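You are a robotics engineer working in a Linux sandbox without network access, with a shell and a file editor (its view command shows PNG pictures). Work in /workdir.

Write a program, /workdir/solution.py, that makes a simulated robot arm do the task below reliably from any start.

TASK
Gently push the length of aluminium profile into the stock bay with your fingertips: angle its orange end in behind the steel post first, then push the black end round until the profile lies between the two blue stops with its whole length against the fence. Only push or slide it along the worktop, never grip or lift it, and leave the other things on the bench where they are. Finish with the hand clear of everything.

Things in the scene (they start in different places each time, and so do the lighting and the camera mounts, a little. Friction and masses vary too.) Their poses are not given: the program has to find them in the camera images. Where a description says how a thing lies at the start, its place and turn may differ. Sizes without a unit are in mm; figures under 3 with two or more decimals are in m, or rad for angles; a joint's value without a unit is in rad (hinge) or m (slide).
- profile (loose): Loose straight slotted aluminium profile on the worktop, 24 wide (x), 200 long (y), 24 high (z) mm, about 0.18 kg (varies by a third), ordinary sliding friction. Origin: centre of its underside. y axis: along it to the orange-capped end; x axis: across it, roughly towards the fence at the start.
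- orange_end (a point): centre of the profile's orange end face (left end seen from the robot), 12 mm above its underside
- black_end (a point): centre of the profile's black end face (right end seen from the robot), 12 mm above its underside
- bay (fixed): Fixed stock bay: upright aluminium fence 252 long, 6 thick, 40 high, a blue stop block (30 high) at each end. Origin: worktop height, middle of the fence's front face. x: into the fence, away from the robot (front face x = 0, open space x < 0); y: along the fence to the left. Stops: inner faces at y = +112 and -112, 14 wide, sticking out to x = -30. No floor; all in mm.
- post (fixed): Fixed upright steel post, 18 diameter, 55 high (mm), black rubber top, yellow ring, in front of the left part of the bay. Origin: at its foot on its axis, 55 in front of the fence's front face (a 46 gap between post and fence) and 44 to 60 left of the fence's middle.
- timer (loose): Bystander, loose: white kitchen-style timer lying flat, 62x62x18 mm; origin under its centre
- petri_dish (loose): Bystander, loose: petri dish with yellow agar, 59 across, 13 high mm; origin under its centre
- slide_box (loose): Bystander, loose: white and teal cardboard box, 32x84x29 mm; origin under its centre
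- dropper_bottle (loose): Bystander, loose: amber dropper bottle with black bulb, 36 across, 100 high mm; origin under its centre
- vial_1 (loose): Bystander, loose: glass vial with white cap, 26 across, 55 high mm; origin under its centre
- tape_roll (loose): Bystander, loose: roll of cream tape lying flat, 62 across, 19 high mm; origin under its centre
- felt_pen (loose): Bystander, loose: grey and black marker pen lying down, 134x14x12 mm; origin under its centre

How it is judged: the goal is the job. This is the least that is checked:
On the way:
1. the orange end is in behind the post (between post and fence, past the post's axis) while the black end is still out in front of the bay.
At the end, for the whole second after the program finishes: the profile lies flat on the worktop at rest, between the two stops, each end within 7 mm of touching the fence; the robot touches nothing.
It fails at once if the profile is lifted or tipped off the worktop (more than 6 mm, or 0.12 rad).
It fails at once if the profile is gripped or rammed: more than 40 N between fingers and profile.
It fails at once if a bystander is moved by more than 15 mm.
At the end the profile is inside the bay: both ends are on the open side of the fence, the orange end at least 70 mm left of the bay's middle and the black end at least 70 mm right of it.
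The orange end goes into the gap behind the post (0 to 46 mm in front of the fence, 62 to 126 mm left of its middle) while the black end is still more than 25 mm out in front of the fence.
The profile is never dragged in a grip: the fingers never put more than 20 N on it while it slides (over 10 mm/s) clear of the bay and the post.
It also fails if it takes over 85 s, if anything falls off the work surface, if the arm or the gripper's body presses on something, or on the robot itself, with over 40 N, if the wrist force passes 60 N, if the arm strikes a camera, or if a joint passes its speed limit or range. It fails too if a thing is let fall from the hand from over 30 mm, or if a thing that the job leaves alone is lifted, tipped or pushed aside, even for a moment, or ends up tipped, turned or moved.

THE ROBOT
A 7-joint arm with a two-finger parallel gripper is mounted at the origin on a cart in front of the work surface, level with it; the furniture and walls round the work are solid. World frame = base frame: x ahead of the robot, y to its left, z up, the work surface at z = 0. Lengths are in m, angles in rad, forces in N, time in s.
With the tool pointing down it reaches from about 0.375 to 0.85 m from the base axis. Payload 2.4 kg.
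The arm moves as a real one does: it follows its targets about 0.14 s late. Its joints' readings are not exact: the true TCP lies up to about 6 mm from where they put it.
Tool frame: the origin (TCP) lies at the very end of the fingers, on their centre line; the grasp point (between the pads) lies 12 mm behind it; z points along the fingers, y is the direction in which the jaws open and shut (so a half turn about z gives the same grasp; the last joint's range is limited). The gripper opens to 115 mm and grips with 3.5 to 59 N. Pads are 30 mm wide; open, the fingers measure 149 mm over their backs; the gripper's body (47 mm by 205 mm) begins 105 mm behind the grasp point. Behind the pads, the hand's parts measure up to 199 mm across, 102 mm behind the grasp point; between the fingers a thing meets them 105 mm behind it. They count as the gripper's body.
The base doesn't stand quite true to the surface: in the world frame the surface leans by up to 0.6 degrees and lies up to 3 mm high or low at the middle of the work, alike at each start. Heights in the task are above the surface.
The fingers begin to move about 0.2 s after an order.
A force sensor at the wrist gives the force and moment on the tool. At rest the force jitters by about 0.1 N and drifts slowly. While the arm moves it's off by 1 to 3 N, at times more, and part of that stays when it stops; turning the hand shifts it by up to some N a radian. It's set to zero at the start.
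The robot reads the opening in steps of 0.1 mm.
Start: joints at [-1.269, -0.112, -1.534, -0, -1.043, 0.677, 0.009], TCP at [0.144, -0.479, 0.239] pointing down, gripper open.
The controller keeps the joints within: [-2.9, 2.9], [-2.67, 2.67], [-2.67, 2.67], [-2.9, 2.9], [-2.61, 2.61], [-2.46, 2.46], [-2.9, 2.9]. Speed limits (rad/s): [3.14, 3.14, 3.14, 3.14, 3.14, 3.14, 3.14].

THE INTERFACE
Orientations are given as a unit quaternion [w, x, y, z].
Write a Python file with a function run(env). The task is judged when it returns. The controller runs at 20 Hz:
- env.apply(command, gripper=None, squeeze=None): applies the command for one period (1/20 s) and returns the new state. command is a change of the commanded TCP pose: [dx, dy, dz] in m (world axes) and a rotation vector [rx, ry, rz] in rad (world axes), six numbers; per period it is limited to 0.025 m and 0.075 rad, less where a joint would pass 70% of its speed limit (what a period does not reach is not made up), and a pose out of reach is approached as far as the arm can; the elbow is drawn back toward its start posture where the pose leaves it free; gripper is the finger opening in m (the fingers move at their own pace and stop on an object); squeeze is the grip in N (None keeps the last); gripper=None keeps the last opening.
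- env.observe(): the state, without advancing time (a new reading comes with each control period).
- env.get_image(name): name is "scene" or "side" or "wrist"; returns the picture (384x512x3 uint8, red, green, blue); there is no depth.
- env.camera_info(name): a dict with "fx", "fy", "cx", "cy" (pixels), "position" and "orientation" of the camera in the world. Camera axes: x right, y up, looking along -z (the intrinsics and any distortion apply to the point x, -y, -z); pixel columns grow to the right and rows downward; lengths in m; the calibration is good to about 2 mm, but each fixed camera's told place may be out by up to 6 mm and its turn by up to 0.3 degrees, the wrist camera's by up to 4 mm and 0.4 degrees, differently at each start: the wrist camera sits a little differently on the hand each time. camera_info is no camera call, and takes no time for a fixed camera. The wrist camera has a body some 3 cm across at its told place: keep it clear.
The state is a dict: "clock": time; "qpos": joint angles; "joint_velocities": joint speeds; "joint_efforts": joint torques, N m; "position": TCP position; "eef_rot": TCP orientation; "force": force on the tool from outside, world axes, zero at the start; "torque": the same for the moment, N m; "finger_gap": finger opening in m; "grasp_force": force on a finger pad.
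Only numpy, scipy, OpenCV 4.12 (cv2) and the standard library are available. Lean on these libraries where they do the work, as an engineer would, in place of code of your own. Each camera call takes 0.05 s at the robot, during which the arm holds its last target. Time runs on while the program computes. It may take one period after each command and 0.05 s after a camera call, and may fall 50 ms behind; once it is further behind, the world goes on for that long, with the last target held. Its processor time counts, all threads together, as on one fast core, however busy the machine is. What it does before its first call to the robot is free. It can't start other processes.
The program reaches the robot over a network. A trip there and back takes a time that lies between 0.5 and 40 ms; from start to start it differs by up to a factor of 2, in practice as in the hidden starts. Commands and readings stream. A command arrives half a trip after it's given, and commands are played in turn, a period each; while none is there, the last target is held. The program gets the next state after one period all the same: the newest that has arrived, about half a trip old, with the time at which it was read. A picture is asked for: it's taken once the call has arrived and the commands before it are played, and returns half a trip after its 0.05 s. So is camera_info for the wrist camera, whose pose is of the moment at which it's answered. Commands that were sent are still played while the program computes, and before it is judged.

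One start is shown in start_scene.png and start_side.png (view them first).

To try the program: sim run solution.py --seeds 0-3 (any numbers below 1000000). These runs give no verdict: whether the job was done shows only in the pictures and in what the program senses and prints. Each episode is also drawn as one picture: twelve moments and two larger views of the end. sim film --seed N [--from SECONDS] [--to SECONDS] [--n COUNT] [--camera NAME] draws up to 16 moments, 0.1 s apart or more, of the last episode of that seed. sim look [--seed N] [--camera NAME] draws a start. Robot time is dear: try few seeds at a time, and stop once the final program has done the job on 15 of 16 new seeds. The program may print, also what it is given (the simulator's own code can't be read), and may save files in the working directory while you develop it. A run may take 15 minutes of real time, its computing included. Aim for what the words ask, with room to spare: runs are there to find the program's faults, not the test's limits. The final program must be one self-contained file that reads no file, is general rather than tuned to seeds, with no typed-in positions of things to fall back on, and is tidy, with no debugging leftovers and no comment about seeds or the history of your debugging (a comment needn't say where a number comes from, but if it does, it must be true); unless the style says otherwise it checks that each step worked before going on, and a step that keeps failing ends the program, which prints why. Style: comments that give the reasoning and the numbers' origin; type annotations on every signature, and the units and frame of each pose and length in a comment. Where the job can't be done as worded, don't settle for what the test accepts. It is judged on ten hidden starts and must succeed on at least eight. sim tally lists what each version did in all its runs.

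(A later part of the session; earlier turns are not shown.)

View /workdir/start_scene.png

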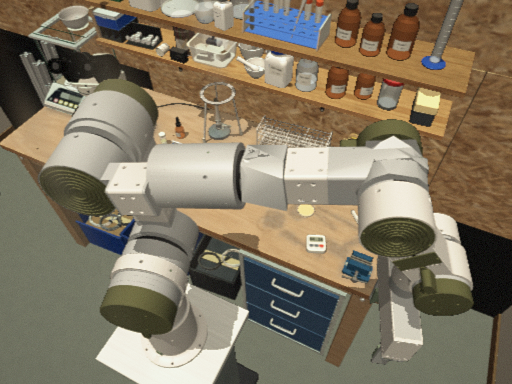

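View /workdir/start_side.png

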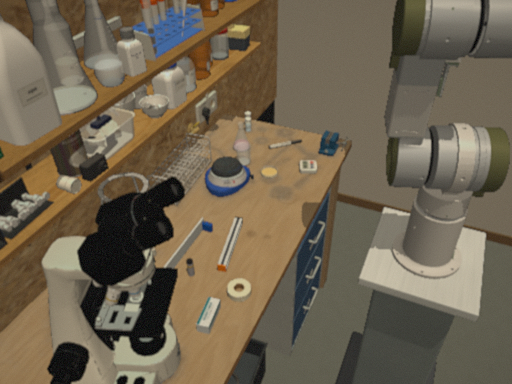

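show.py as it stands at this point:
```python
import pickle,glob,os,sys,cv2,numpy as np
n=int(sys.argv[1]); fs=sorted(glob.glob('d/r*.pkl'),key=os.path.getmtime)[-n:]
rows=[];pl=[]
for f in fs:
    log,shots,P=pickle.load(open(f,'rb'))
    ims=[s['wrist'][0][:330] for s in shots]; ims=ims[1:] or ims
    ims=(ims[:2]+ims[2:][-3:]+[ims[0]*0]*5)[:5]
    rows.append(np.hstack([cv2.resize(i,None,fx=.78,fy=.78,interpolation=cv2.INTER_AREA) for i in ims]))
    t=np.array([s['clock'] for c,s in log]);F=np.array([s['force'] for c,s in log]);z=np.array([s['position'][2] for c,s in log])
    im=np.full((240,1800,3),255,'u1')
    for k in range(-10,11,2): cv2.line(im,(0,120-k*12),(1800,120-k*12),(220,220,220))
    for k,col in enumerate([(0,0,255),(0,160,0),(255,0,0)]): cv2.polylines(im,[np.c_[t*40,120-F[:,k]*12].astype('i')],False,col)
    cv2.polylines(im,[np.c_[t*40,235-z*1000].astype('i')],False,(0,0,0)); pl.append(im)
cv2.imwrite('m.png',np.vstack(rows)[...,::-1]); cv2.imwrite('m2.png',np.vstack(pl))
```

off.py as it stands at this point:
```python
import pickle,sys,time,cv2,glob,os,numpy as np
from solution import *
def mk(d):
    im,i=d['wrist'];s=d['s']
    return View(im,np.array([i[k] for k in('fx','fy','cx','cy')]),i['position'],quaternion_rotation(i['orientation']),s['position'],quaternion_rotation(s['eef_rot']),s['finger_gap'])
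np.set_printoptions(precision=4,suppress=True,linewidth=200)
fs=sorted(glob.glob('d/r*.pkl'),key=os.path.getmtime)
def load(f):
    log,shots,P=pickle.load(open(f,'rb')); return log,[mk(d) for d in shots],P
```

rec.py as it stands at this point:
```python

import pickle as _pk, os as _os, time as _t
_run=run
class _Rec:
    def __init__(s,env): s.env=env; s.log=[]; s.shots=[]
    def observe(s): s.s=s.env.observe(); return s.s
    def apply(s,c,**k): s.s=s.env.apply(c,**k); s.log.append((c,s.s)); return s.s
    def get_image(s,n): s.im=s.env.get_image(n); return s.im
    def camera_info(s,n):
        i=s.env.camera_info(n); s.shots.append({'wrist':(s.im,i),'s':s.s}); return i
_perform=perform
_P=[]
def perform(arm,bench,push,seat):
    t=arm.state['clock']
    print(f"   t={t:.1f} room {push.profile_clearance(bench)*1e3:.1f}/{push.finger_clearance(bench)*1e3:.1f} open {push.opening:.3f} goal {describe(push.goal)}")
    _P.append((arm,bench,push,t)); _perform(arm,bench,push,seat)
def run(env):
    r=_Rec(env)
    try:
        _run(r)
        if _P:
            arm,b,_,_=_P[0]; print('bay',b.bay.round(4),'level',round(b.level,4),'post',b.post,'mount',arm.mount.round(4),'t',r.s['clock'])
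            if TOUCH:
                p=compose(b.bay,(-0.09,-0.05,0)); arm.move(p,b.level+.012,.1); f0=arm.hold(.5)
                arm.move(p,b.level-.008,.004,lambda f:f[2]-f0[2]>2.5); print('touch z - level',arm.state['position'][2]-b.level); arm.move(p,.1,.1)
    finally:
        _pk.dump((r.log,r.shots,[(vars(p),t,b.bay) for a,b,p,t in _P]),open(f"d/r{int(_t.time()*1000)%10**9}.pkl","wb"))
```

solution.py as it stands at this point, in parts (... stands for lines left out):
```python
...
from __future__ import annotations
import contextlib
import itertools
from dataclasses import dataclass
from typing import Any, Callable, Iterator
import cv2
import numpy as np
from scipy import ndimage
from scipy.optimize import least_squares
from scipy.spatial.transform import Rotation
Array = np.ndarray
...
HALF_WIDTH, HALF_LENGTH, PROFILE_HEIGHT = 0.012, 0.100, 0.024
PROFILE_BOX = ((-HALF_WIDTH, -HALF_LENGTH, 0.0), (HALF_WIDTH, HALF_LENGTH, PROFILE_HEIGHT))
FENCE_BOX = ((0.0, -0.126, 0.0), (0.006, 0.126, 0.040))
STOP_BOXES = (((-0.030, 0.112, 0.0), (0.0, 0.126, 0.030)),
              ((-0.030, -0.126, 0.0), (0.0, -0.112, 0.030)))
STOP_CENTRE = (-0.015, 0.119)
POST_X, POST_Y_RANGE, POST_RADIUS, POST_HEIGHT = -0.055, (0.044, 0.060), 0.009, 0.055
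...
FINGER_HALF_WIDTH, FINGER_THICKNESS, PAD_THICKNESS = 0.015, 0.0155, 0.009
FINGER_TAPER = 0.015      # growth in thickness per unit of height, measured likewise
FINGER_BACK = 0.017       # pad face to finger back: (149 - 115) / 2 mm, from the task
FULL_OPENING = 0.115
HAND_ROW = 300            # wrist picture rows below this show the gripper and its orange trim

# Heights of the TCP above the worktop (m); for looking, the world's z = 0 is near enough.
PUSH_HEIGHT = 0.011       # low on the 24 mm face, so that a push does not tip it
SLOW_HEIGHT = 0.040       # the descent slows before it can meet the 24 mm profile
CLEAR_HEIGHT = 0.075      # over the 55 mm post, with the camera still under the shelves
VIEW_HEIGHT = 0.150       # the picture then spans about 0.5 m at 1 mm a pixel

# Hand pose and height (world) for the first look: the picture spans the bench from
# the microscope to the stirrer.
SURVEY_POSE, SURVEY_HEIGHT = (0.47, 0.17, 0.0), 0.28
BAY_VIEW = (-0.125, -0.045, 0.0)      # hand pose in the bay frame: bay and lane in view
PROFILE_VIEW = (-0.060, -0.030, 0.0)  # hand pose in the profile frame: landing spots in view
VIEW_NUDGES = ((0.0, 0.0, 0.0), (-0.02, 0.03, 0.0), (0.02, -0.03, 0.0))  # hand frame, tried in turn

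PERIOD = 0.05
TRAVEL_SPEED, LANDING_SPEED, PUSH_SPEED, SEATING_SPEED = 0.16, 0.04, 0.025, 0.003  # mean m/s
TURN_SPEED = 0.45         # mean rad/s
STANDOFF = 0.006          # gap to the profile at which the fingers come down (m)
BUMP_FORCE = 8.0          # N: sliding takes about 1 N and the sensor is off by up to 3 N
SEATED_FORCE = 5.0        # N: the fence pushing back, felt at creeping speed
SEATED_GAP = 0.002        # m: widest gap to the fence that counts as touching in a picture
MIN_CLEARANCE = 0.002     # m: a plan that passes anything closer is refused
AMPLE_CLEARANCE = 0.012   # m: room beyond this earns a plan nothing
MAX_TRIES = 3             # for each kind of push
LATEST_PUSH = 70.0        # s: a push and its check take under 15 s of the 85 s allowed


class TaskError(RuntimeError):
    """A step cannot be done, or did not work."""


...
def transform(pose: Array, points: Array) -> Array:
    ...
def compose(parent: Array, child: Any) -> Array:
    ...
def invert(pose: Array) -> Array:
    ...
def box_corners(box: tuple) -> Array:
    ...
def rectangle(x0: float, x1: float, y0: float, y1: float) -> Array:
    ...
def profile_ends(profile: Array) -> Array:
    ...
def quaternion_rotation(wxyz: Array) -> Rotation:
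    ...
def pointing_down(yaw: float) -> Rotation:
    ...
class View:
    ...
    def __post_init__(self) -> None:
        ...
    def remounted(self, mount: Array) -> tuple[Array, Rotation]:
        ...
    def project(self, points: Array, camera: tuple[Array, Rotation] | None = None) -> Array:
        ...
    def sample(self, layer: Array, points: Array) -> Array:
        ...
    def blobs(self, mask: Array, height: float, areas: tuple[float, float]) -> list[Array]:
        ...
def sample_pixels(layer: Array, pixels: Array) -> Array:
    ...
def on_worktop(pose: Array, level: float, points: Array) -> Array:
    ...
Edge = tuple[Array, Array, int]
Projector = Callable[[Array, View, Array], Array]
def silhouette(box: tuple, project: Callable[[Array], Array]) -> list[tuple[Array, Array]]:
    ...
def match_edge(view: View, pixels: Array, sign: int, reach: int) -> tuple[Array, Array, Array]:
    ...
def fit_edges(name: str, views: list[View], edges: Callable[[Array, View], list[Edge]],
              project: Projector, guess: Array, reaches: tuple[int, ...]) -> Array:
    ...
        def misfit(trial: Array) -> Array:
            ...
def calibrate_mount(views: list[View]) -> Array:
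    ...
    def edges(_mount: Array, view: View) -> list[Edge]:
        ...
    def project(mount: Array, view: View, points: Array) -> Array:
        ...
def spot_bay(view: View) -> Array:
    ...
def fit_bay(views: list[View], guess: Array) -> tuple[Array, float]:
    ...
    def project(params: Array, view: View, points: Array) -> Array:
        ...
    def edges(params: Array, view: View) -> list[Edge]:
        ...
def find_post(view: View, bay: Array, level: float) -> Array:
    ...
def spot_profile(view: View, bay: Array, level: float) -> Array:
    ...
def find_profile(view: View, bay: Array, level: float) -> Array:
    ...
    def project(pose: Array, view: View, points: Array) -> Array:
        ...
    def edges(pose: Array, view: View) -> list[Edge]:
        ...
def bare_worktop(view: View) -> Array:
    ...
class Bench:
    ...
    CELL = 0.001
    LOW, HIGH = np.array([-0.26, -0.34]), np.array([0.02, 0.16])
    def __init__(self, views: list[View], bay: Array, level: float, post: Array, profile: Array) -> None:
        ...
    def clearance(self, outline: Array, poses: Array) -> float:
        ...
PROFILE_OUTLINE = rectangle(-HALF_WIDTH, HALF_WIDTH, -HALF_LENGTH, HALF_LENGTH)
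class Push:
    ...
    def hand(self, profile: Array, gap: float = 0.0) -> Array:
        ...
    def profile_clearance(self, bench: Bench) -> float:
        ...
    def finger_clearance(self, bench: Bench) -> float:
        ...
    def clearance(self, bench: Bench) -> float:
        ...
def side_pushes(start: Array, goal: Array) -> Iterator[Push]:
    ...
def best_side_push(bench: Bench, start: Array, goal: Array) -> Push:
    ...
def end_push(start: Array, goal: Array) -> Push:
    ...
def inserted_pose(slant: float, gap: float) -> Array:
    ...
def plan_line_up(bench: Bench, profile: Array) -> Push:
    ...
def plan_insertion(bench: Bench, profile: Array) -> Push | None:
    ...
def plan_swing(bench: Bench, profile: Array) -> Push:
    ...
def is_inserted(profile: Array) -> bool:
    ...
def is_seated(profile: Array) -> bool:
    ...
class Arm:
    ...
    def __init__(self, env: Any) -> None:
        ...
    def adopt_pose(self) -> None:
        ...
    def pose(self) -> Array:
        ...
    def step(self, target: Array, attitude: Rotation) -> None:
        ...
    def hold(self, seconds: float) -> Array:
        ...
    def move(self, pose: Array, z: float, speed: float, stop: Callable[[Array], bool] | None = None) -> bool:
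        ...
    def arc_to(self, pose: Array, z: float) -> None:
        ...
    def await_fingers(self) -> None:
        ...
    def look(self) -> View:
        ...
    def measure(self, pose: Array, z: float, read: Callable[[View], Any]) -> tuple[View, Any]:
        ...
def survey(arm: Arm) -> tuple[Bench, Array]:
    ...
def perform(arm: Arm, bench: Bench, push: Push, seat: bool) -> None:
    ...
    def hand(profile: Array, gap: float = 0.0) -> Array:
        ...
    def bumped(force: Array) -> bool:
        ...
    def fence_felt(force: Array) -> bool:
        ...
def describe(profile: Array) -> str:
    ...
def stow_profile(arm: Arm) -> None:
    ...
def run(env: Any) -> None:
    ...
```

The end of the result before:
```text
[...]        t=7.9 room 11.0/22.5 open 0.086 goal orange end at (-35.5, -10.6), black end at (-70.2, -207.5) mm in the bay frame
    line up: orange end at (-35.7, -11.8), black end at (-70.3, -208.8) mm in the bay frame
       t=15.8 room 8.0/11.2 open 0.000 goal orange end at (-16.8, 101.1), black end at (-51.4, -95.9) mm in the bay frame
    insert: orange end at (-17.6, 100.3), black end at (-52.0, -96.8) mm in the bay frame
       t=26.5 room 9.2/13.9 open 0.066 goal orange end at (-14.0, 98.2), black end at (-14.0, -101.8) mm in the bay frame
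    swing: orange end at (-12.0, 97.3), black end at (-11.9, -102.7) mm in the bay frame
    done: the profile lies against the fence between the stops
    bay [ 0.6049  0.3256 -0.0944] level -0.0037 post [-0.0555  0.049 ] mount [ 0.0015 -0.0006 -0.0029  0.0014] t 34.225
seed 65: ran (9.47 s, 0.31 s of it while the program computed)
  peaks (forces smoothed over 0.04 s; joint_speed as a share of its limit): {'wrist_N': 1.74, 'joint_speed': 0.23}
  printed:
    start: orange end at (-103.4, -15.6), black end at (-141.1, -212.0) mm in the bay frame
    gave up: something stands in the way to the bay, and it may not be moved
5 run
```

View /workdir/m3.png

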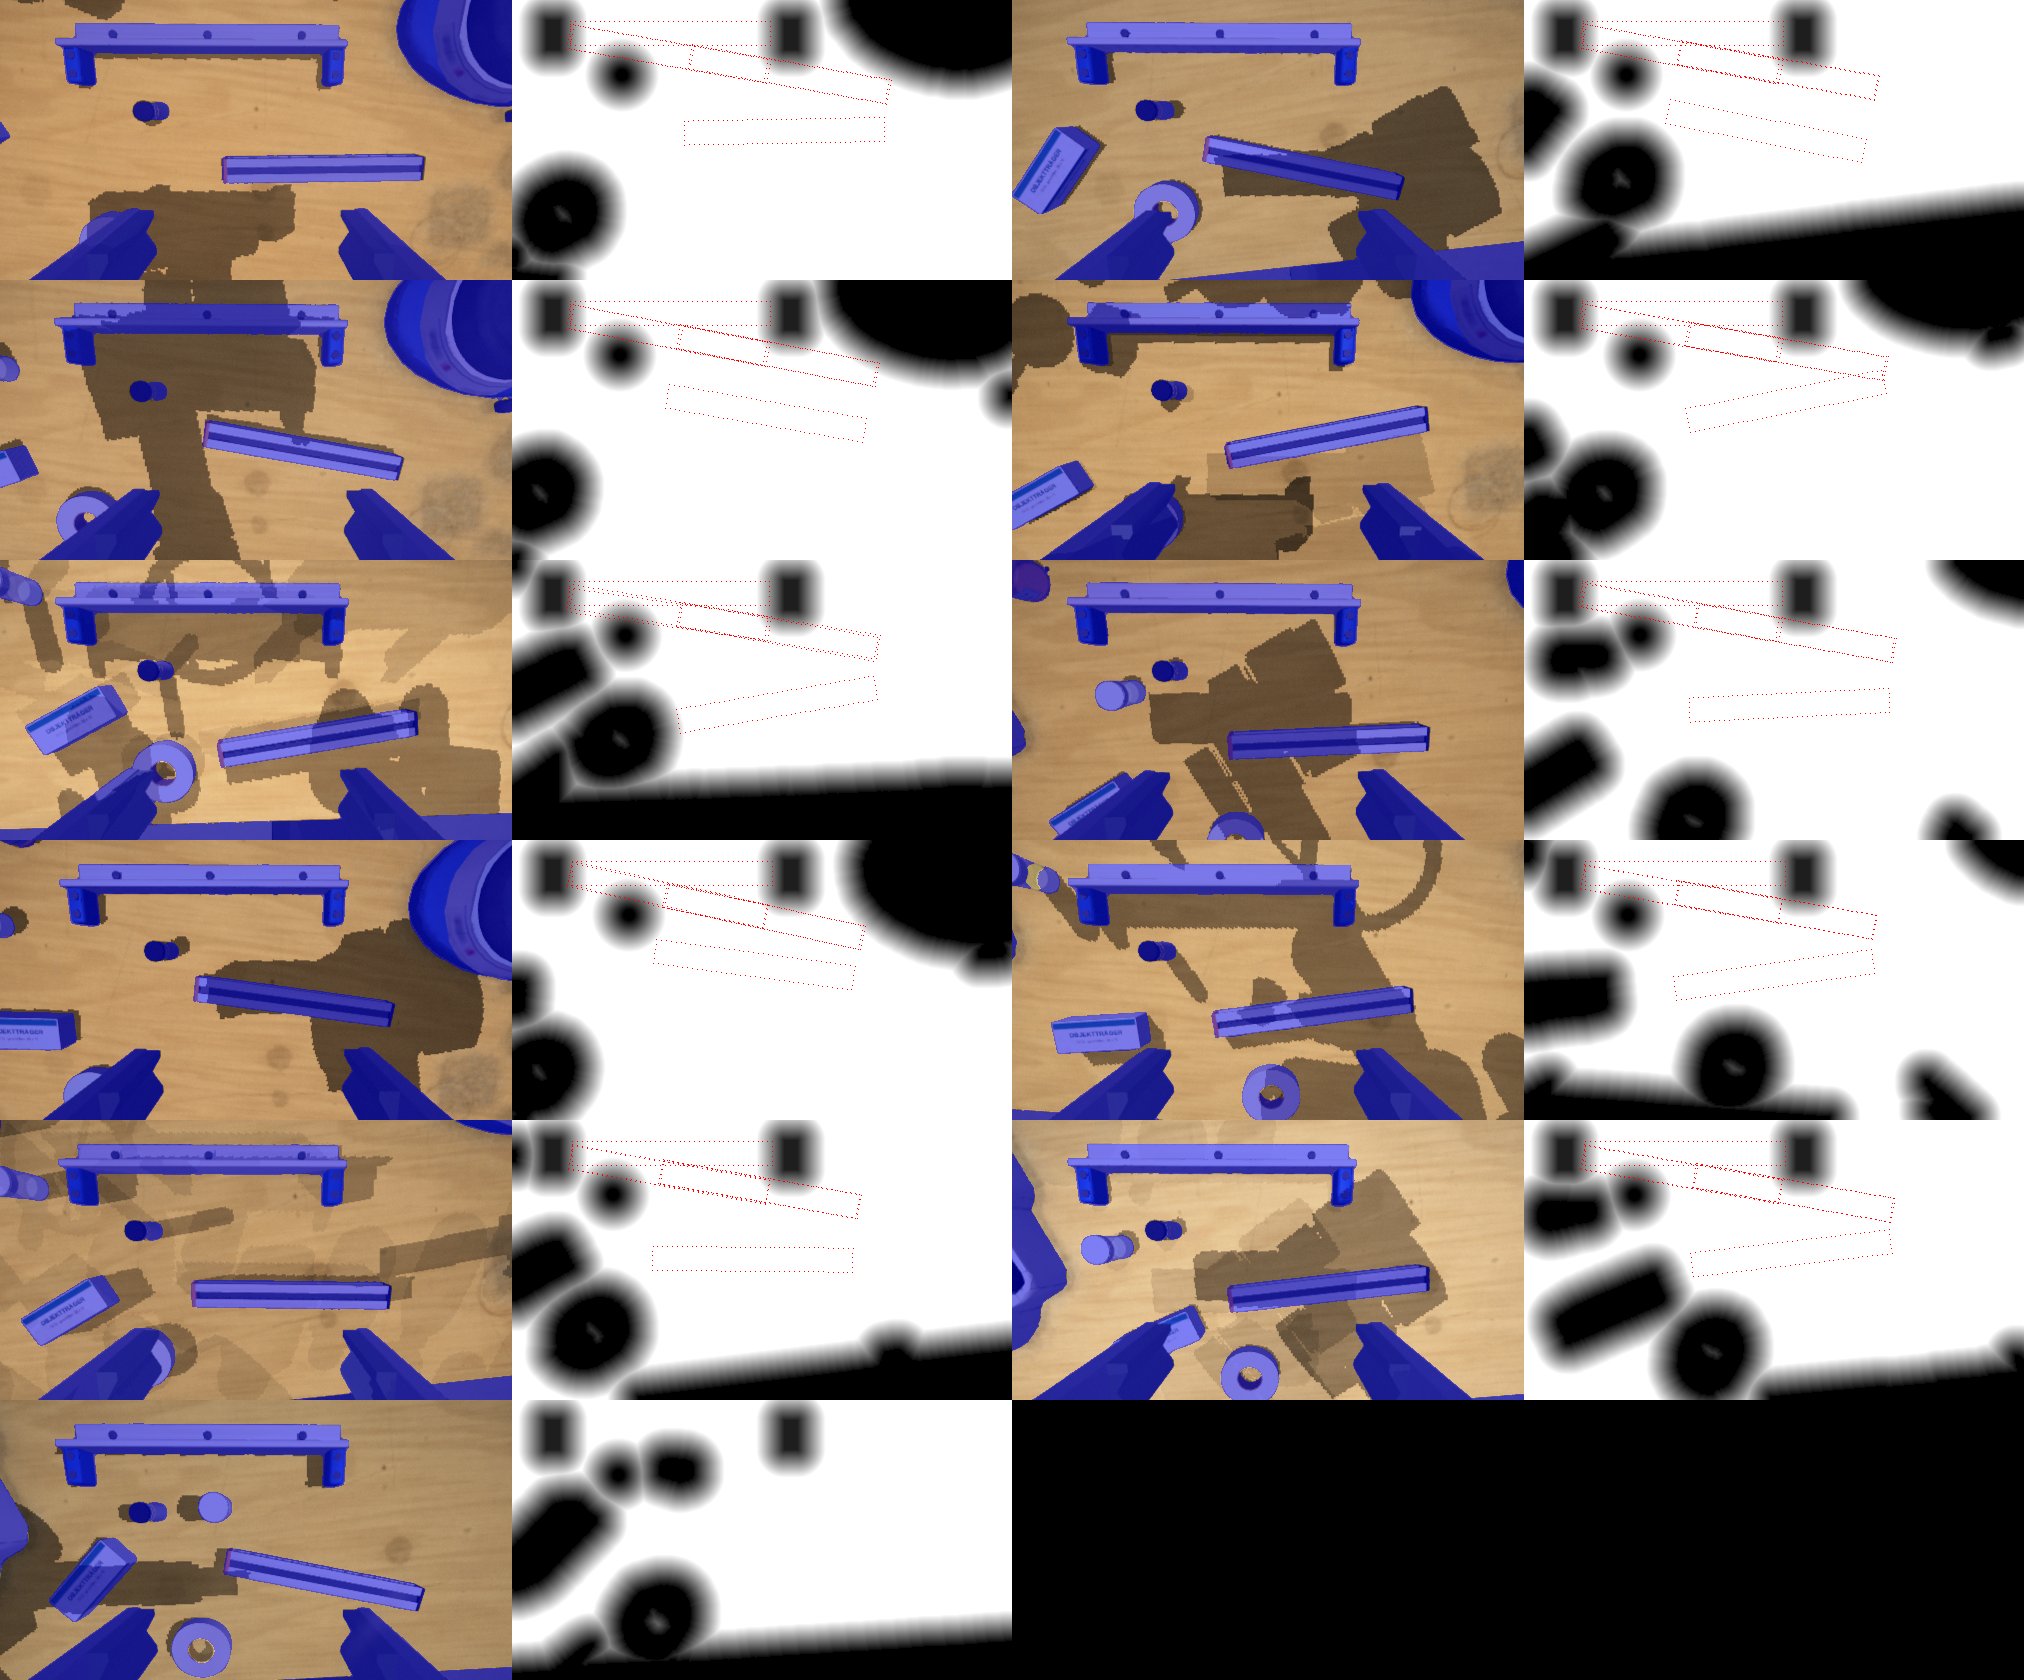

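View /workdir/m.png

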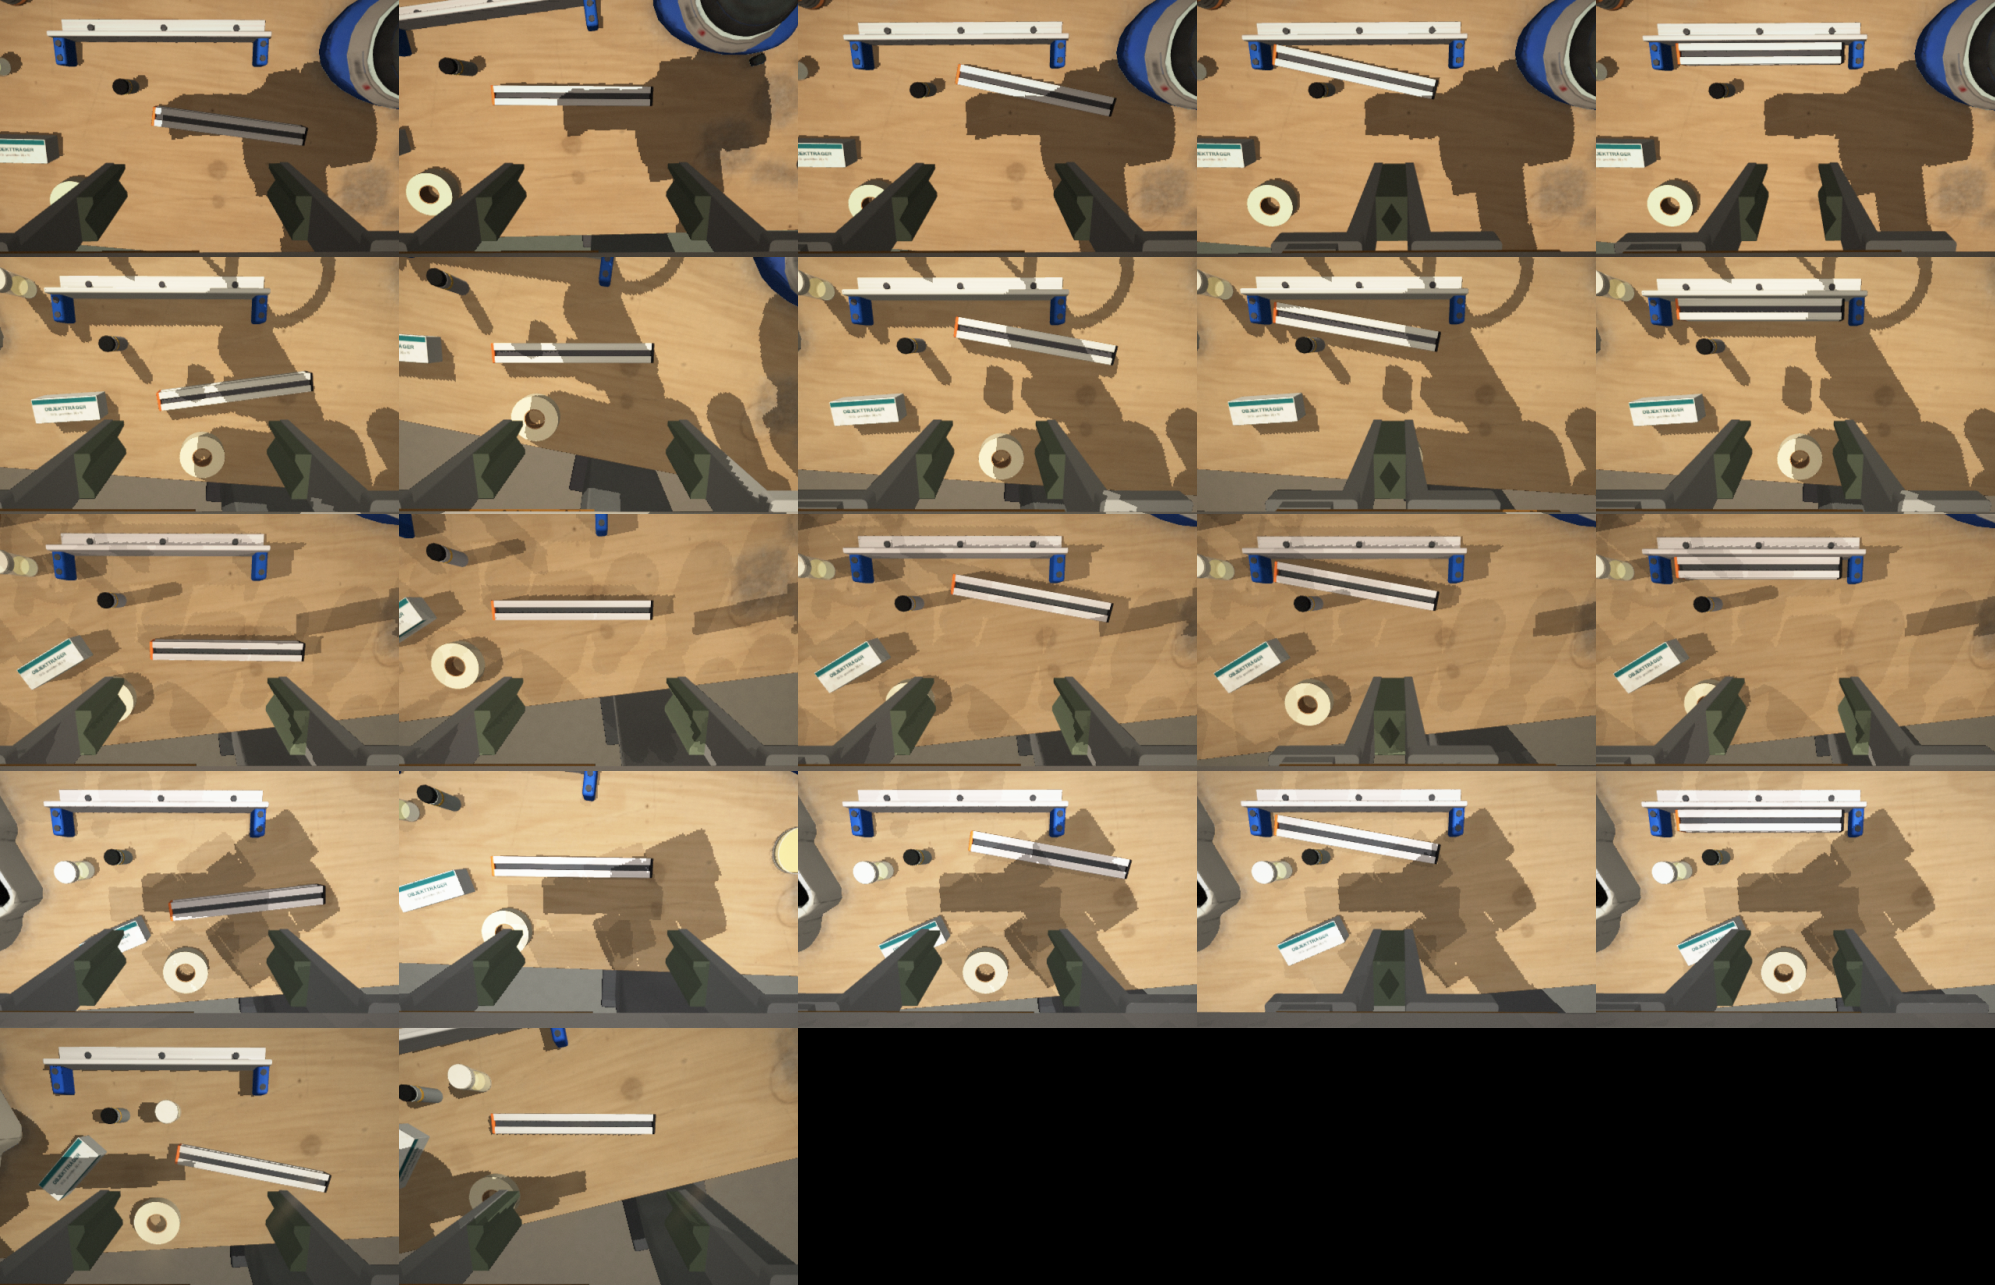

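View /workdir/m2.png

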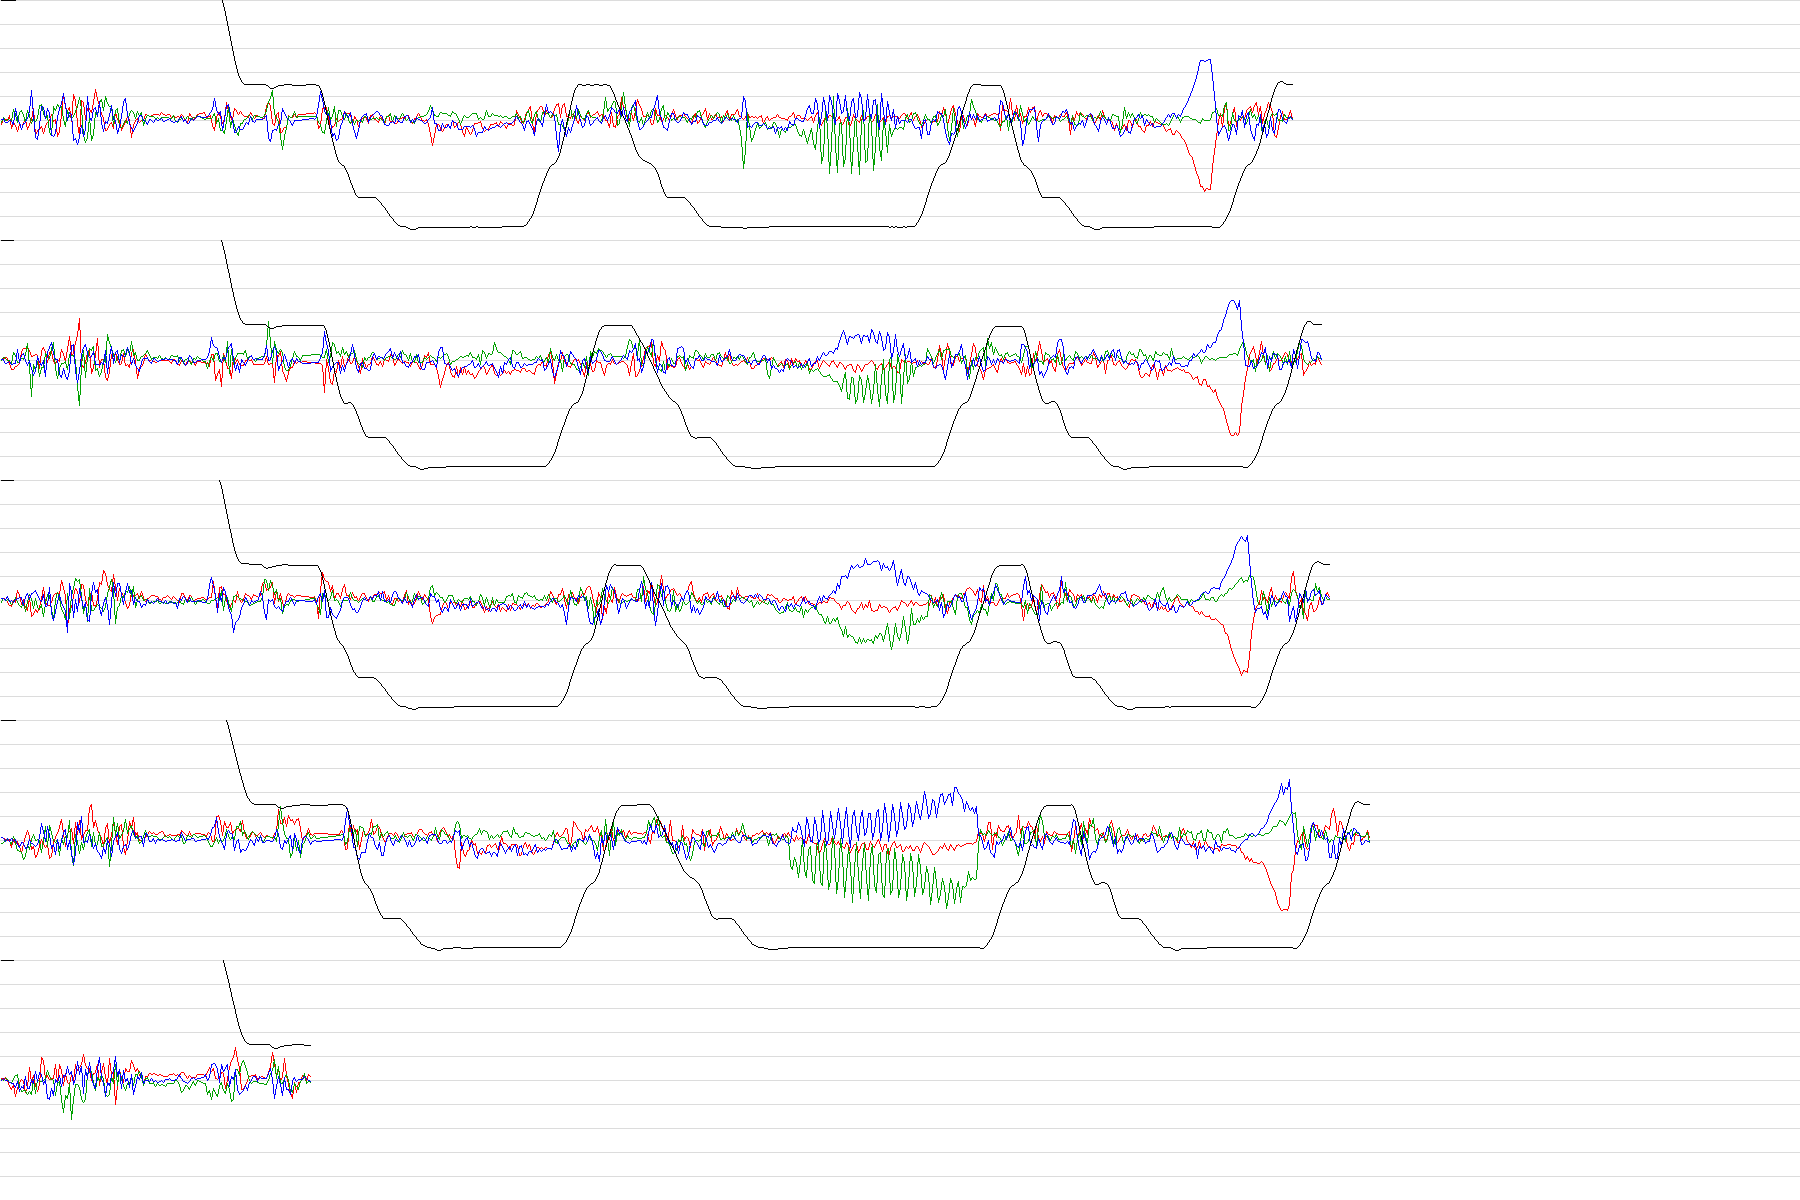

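```bash
cd /workdir; python3 - <<'E'
s=open('solution.py').read()
def rep(a,b):
    global s
    assert s.count(a)==1,a
    s=s.replace(a,b)
rep("SLOW_HEIGHT = 0.040 ","SLOW_HEIGHT = 0.035 ")
rep('''TRAVEL_SPEED, LANDING_SPEED, PUSH_SPEED, SEATING_SPEED = 0.16, 0.04, 0.025, 0.003  # mean m/s
''','''# Mean speeds (m/s). The arm runs on for about 0.2 s after a force is felt, so every
# move that may end in a contact is slow.
TRAVEL_SPEED, LANDING_SPEED, PUSH_SPEED, SEATING_SPEED = 0.16, 0.015, 0.02, 0.003
''')
rep("BUMP_FORCE = 8.0          # N: sliding takes about 1 N and the sensor is off by up to 3 N","BUMP_FORCE = 11.0         # N: sliding was measured at 1 to 7 N; the sensor is off by up to 3 N")
rep("LATEST_PUSH = 70.0        # s: a push and its check take under 15 s","LATEST_PUSH = 68.0        # s: a push and its check take under 17 s")
open('solution.py','w').write(s)
E
cat solution.py rec.py > dev.py; cat >> dev.py <<'E'
TOUCH=0
_move=Arm.move
def _m(self,pose,z,speed,stop=None):
    low=z<.02 and speed==PUSH_SPEED and len(_P)==1
    r=_move(self,pose,z,speed,stop)
    if low: self.look()
    return r
Arm.move=_m
_r2=run
def run(env):
    _r2(env); arm,b,_,_=_P[0]; arm.opening=0
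    for q in ((-.15,-.09),(-.06,-.09),(-.075,-.21)):
        p=compose(b.bay,(*q,0)); arm.move(p,.08,.1); arm.await_fingers(); arm.move(p,b.level+.01,.06); f0=arm.hold(.5)
        arm.move(p,b.level-.008,.004,lambda f:f[2]-f0[2]>2.5); print(q,'touch z - level',arm.state['position'][2]-b.level); arm.move(p,.08,.1)
E
sim run dev.py --seeds 47 | grep -v drawn; python3 show.py 1
python3 - <<'E'
from off import *
log,V,P=load(fs[-1]); m=calibrate_mount(V[:3])
for v in V: v.position,v.rotation=v.remounted(m)
b,lv=fit_bay([V[1]],spot_bay(V[1]))
for v in V[3:5]:
    def project(q,view,pts):
        e=np.array([HALF_WIDTH,0,0]); return view.project(on_worktop(q[:3],lv+.002,Rotation.from_rotvec([0,q[3],0]).apply(pts-e)+e))
    def edges(q,view):
        o=silhouette(PROFILE_BOX,lambda p:project(q,view,p))
        return [(a,b,1) for a,b in o if a[1]!=b[1]]+[(a,b,-1) for a,b in o if a[1]==b[1]>0 and a[0]!=b[0]]
    print(fit_edges('p',[v],edges,project,np.append(compose(b,P[0][0]['goal']),0),(6,3,2)))
cv2.imwrite('m3.png',np.vstack([cv2.resize(v.image[120:260],None,fx=3.5,fy=3.5,interpolation=cv2.INTER_CUBIC) for v in V[3:5]])[...,::-1])
E
```

View /workdir/m3.png

View /workdir/m2.png

```text
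seed 47: ran (58.13 s, 0.48 s of it while the program computed)
  peaks (forces smoothed over 0.04 s; joint_speed as a share of its limit): {'wrist_N': 7.58, 'joint_speed': 0.23}
  printed:
    start: orange end at (-125.0, -8.0), black end at (-101.7, -206.6) mm in the bay frame
       t=7.9 room 11.0/22.5 open 0.086 goal orange end at (-35.5, -10.6), black end at (-70.2, -207.5) mm in the bay frame
    line up: orange end at (-35.4, -11.3), black end at (-70.1, -208.3) mm in the bay frame
       t=18.6 room 7.8/11.2 open 0.000 goal orange end at (-16.8, 101.1), black end at (-51.5, -95.9) mm in the bay frame
    insert: orange end at (-17.6, 100.2), black end at (-52.1, -96.8) mm in the bay frame
       t=31.4 room 9.2/13.9 open 0.066 goal orange end at (-14.0, 98.1), black end at (-14.0, -101.9) mm in the bay frame
    swing: orange end at (-12.0, 97.4), black end at (-12.0, -102.6) mm in the bay frame
    done: the profile lies against the fence between the stops
    bay [ 0.6049  0.3256 -0.0944] level -0.0037 post [-0.0555  0.049 ] mount [ 0.0015 -0.0006 -0.0029  0.0014] t 40.5583
    (-0.15, -0.09) touch z - level 0.004655195511851655
    (-0.06, -0.09) touch z - level 0.00481385107863513
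    (-0.075, -0.21) touch z - level 0.004030908227956947
1 run
[ 0.5418  0.2228 -0.268   0.0149]
[ 0.542   0.2228 -0.2699  0.0103]
```

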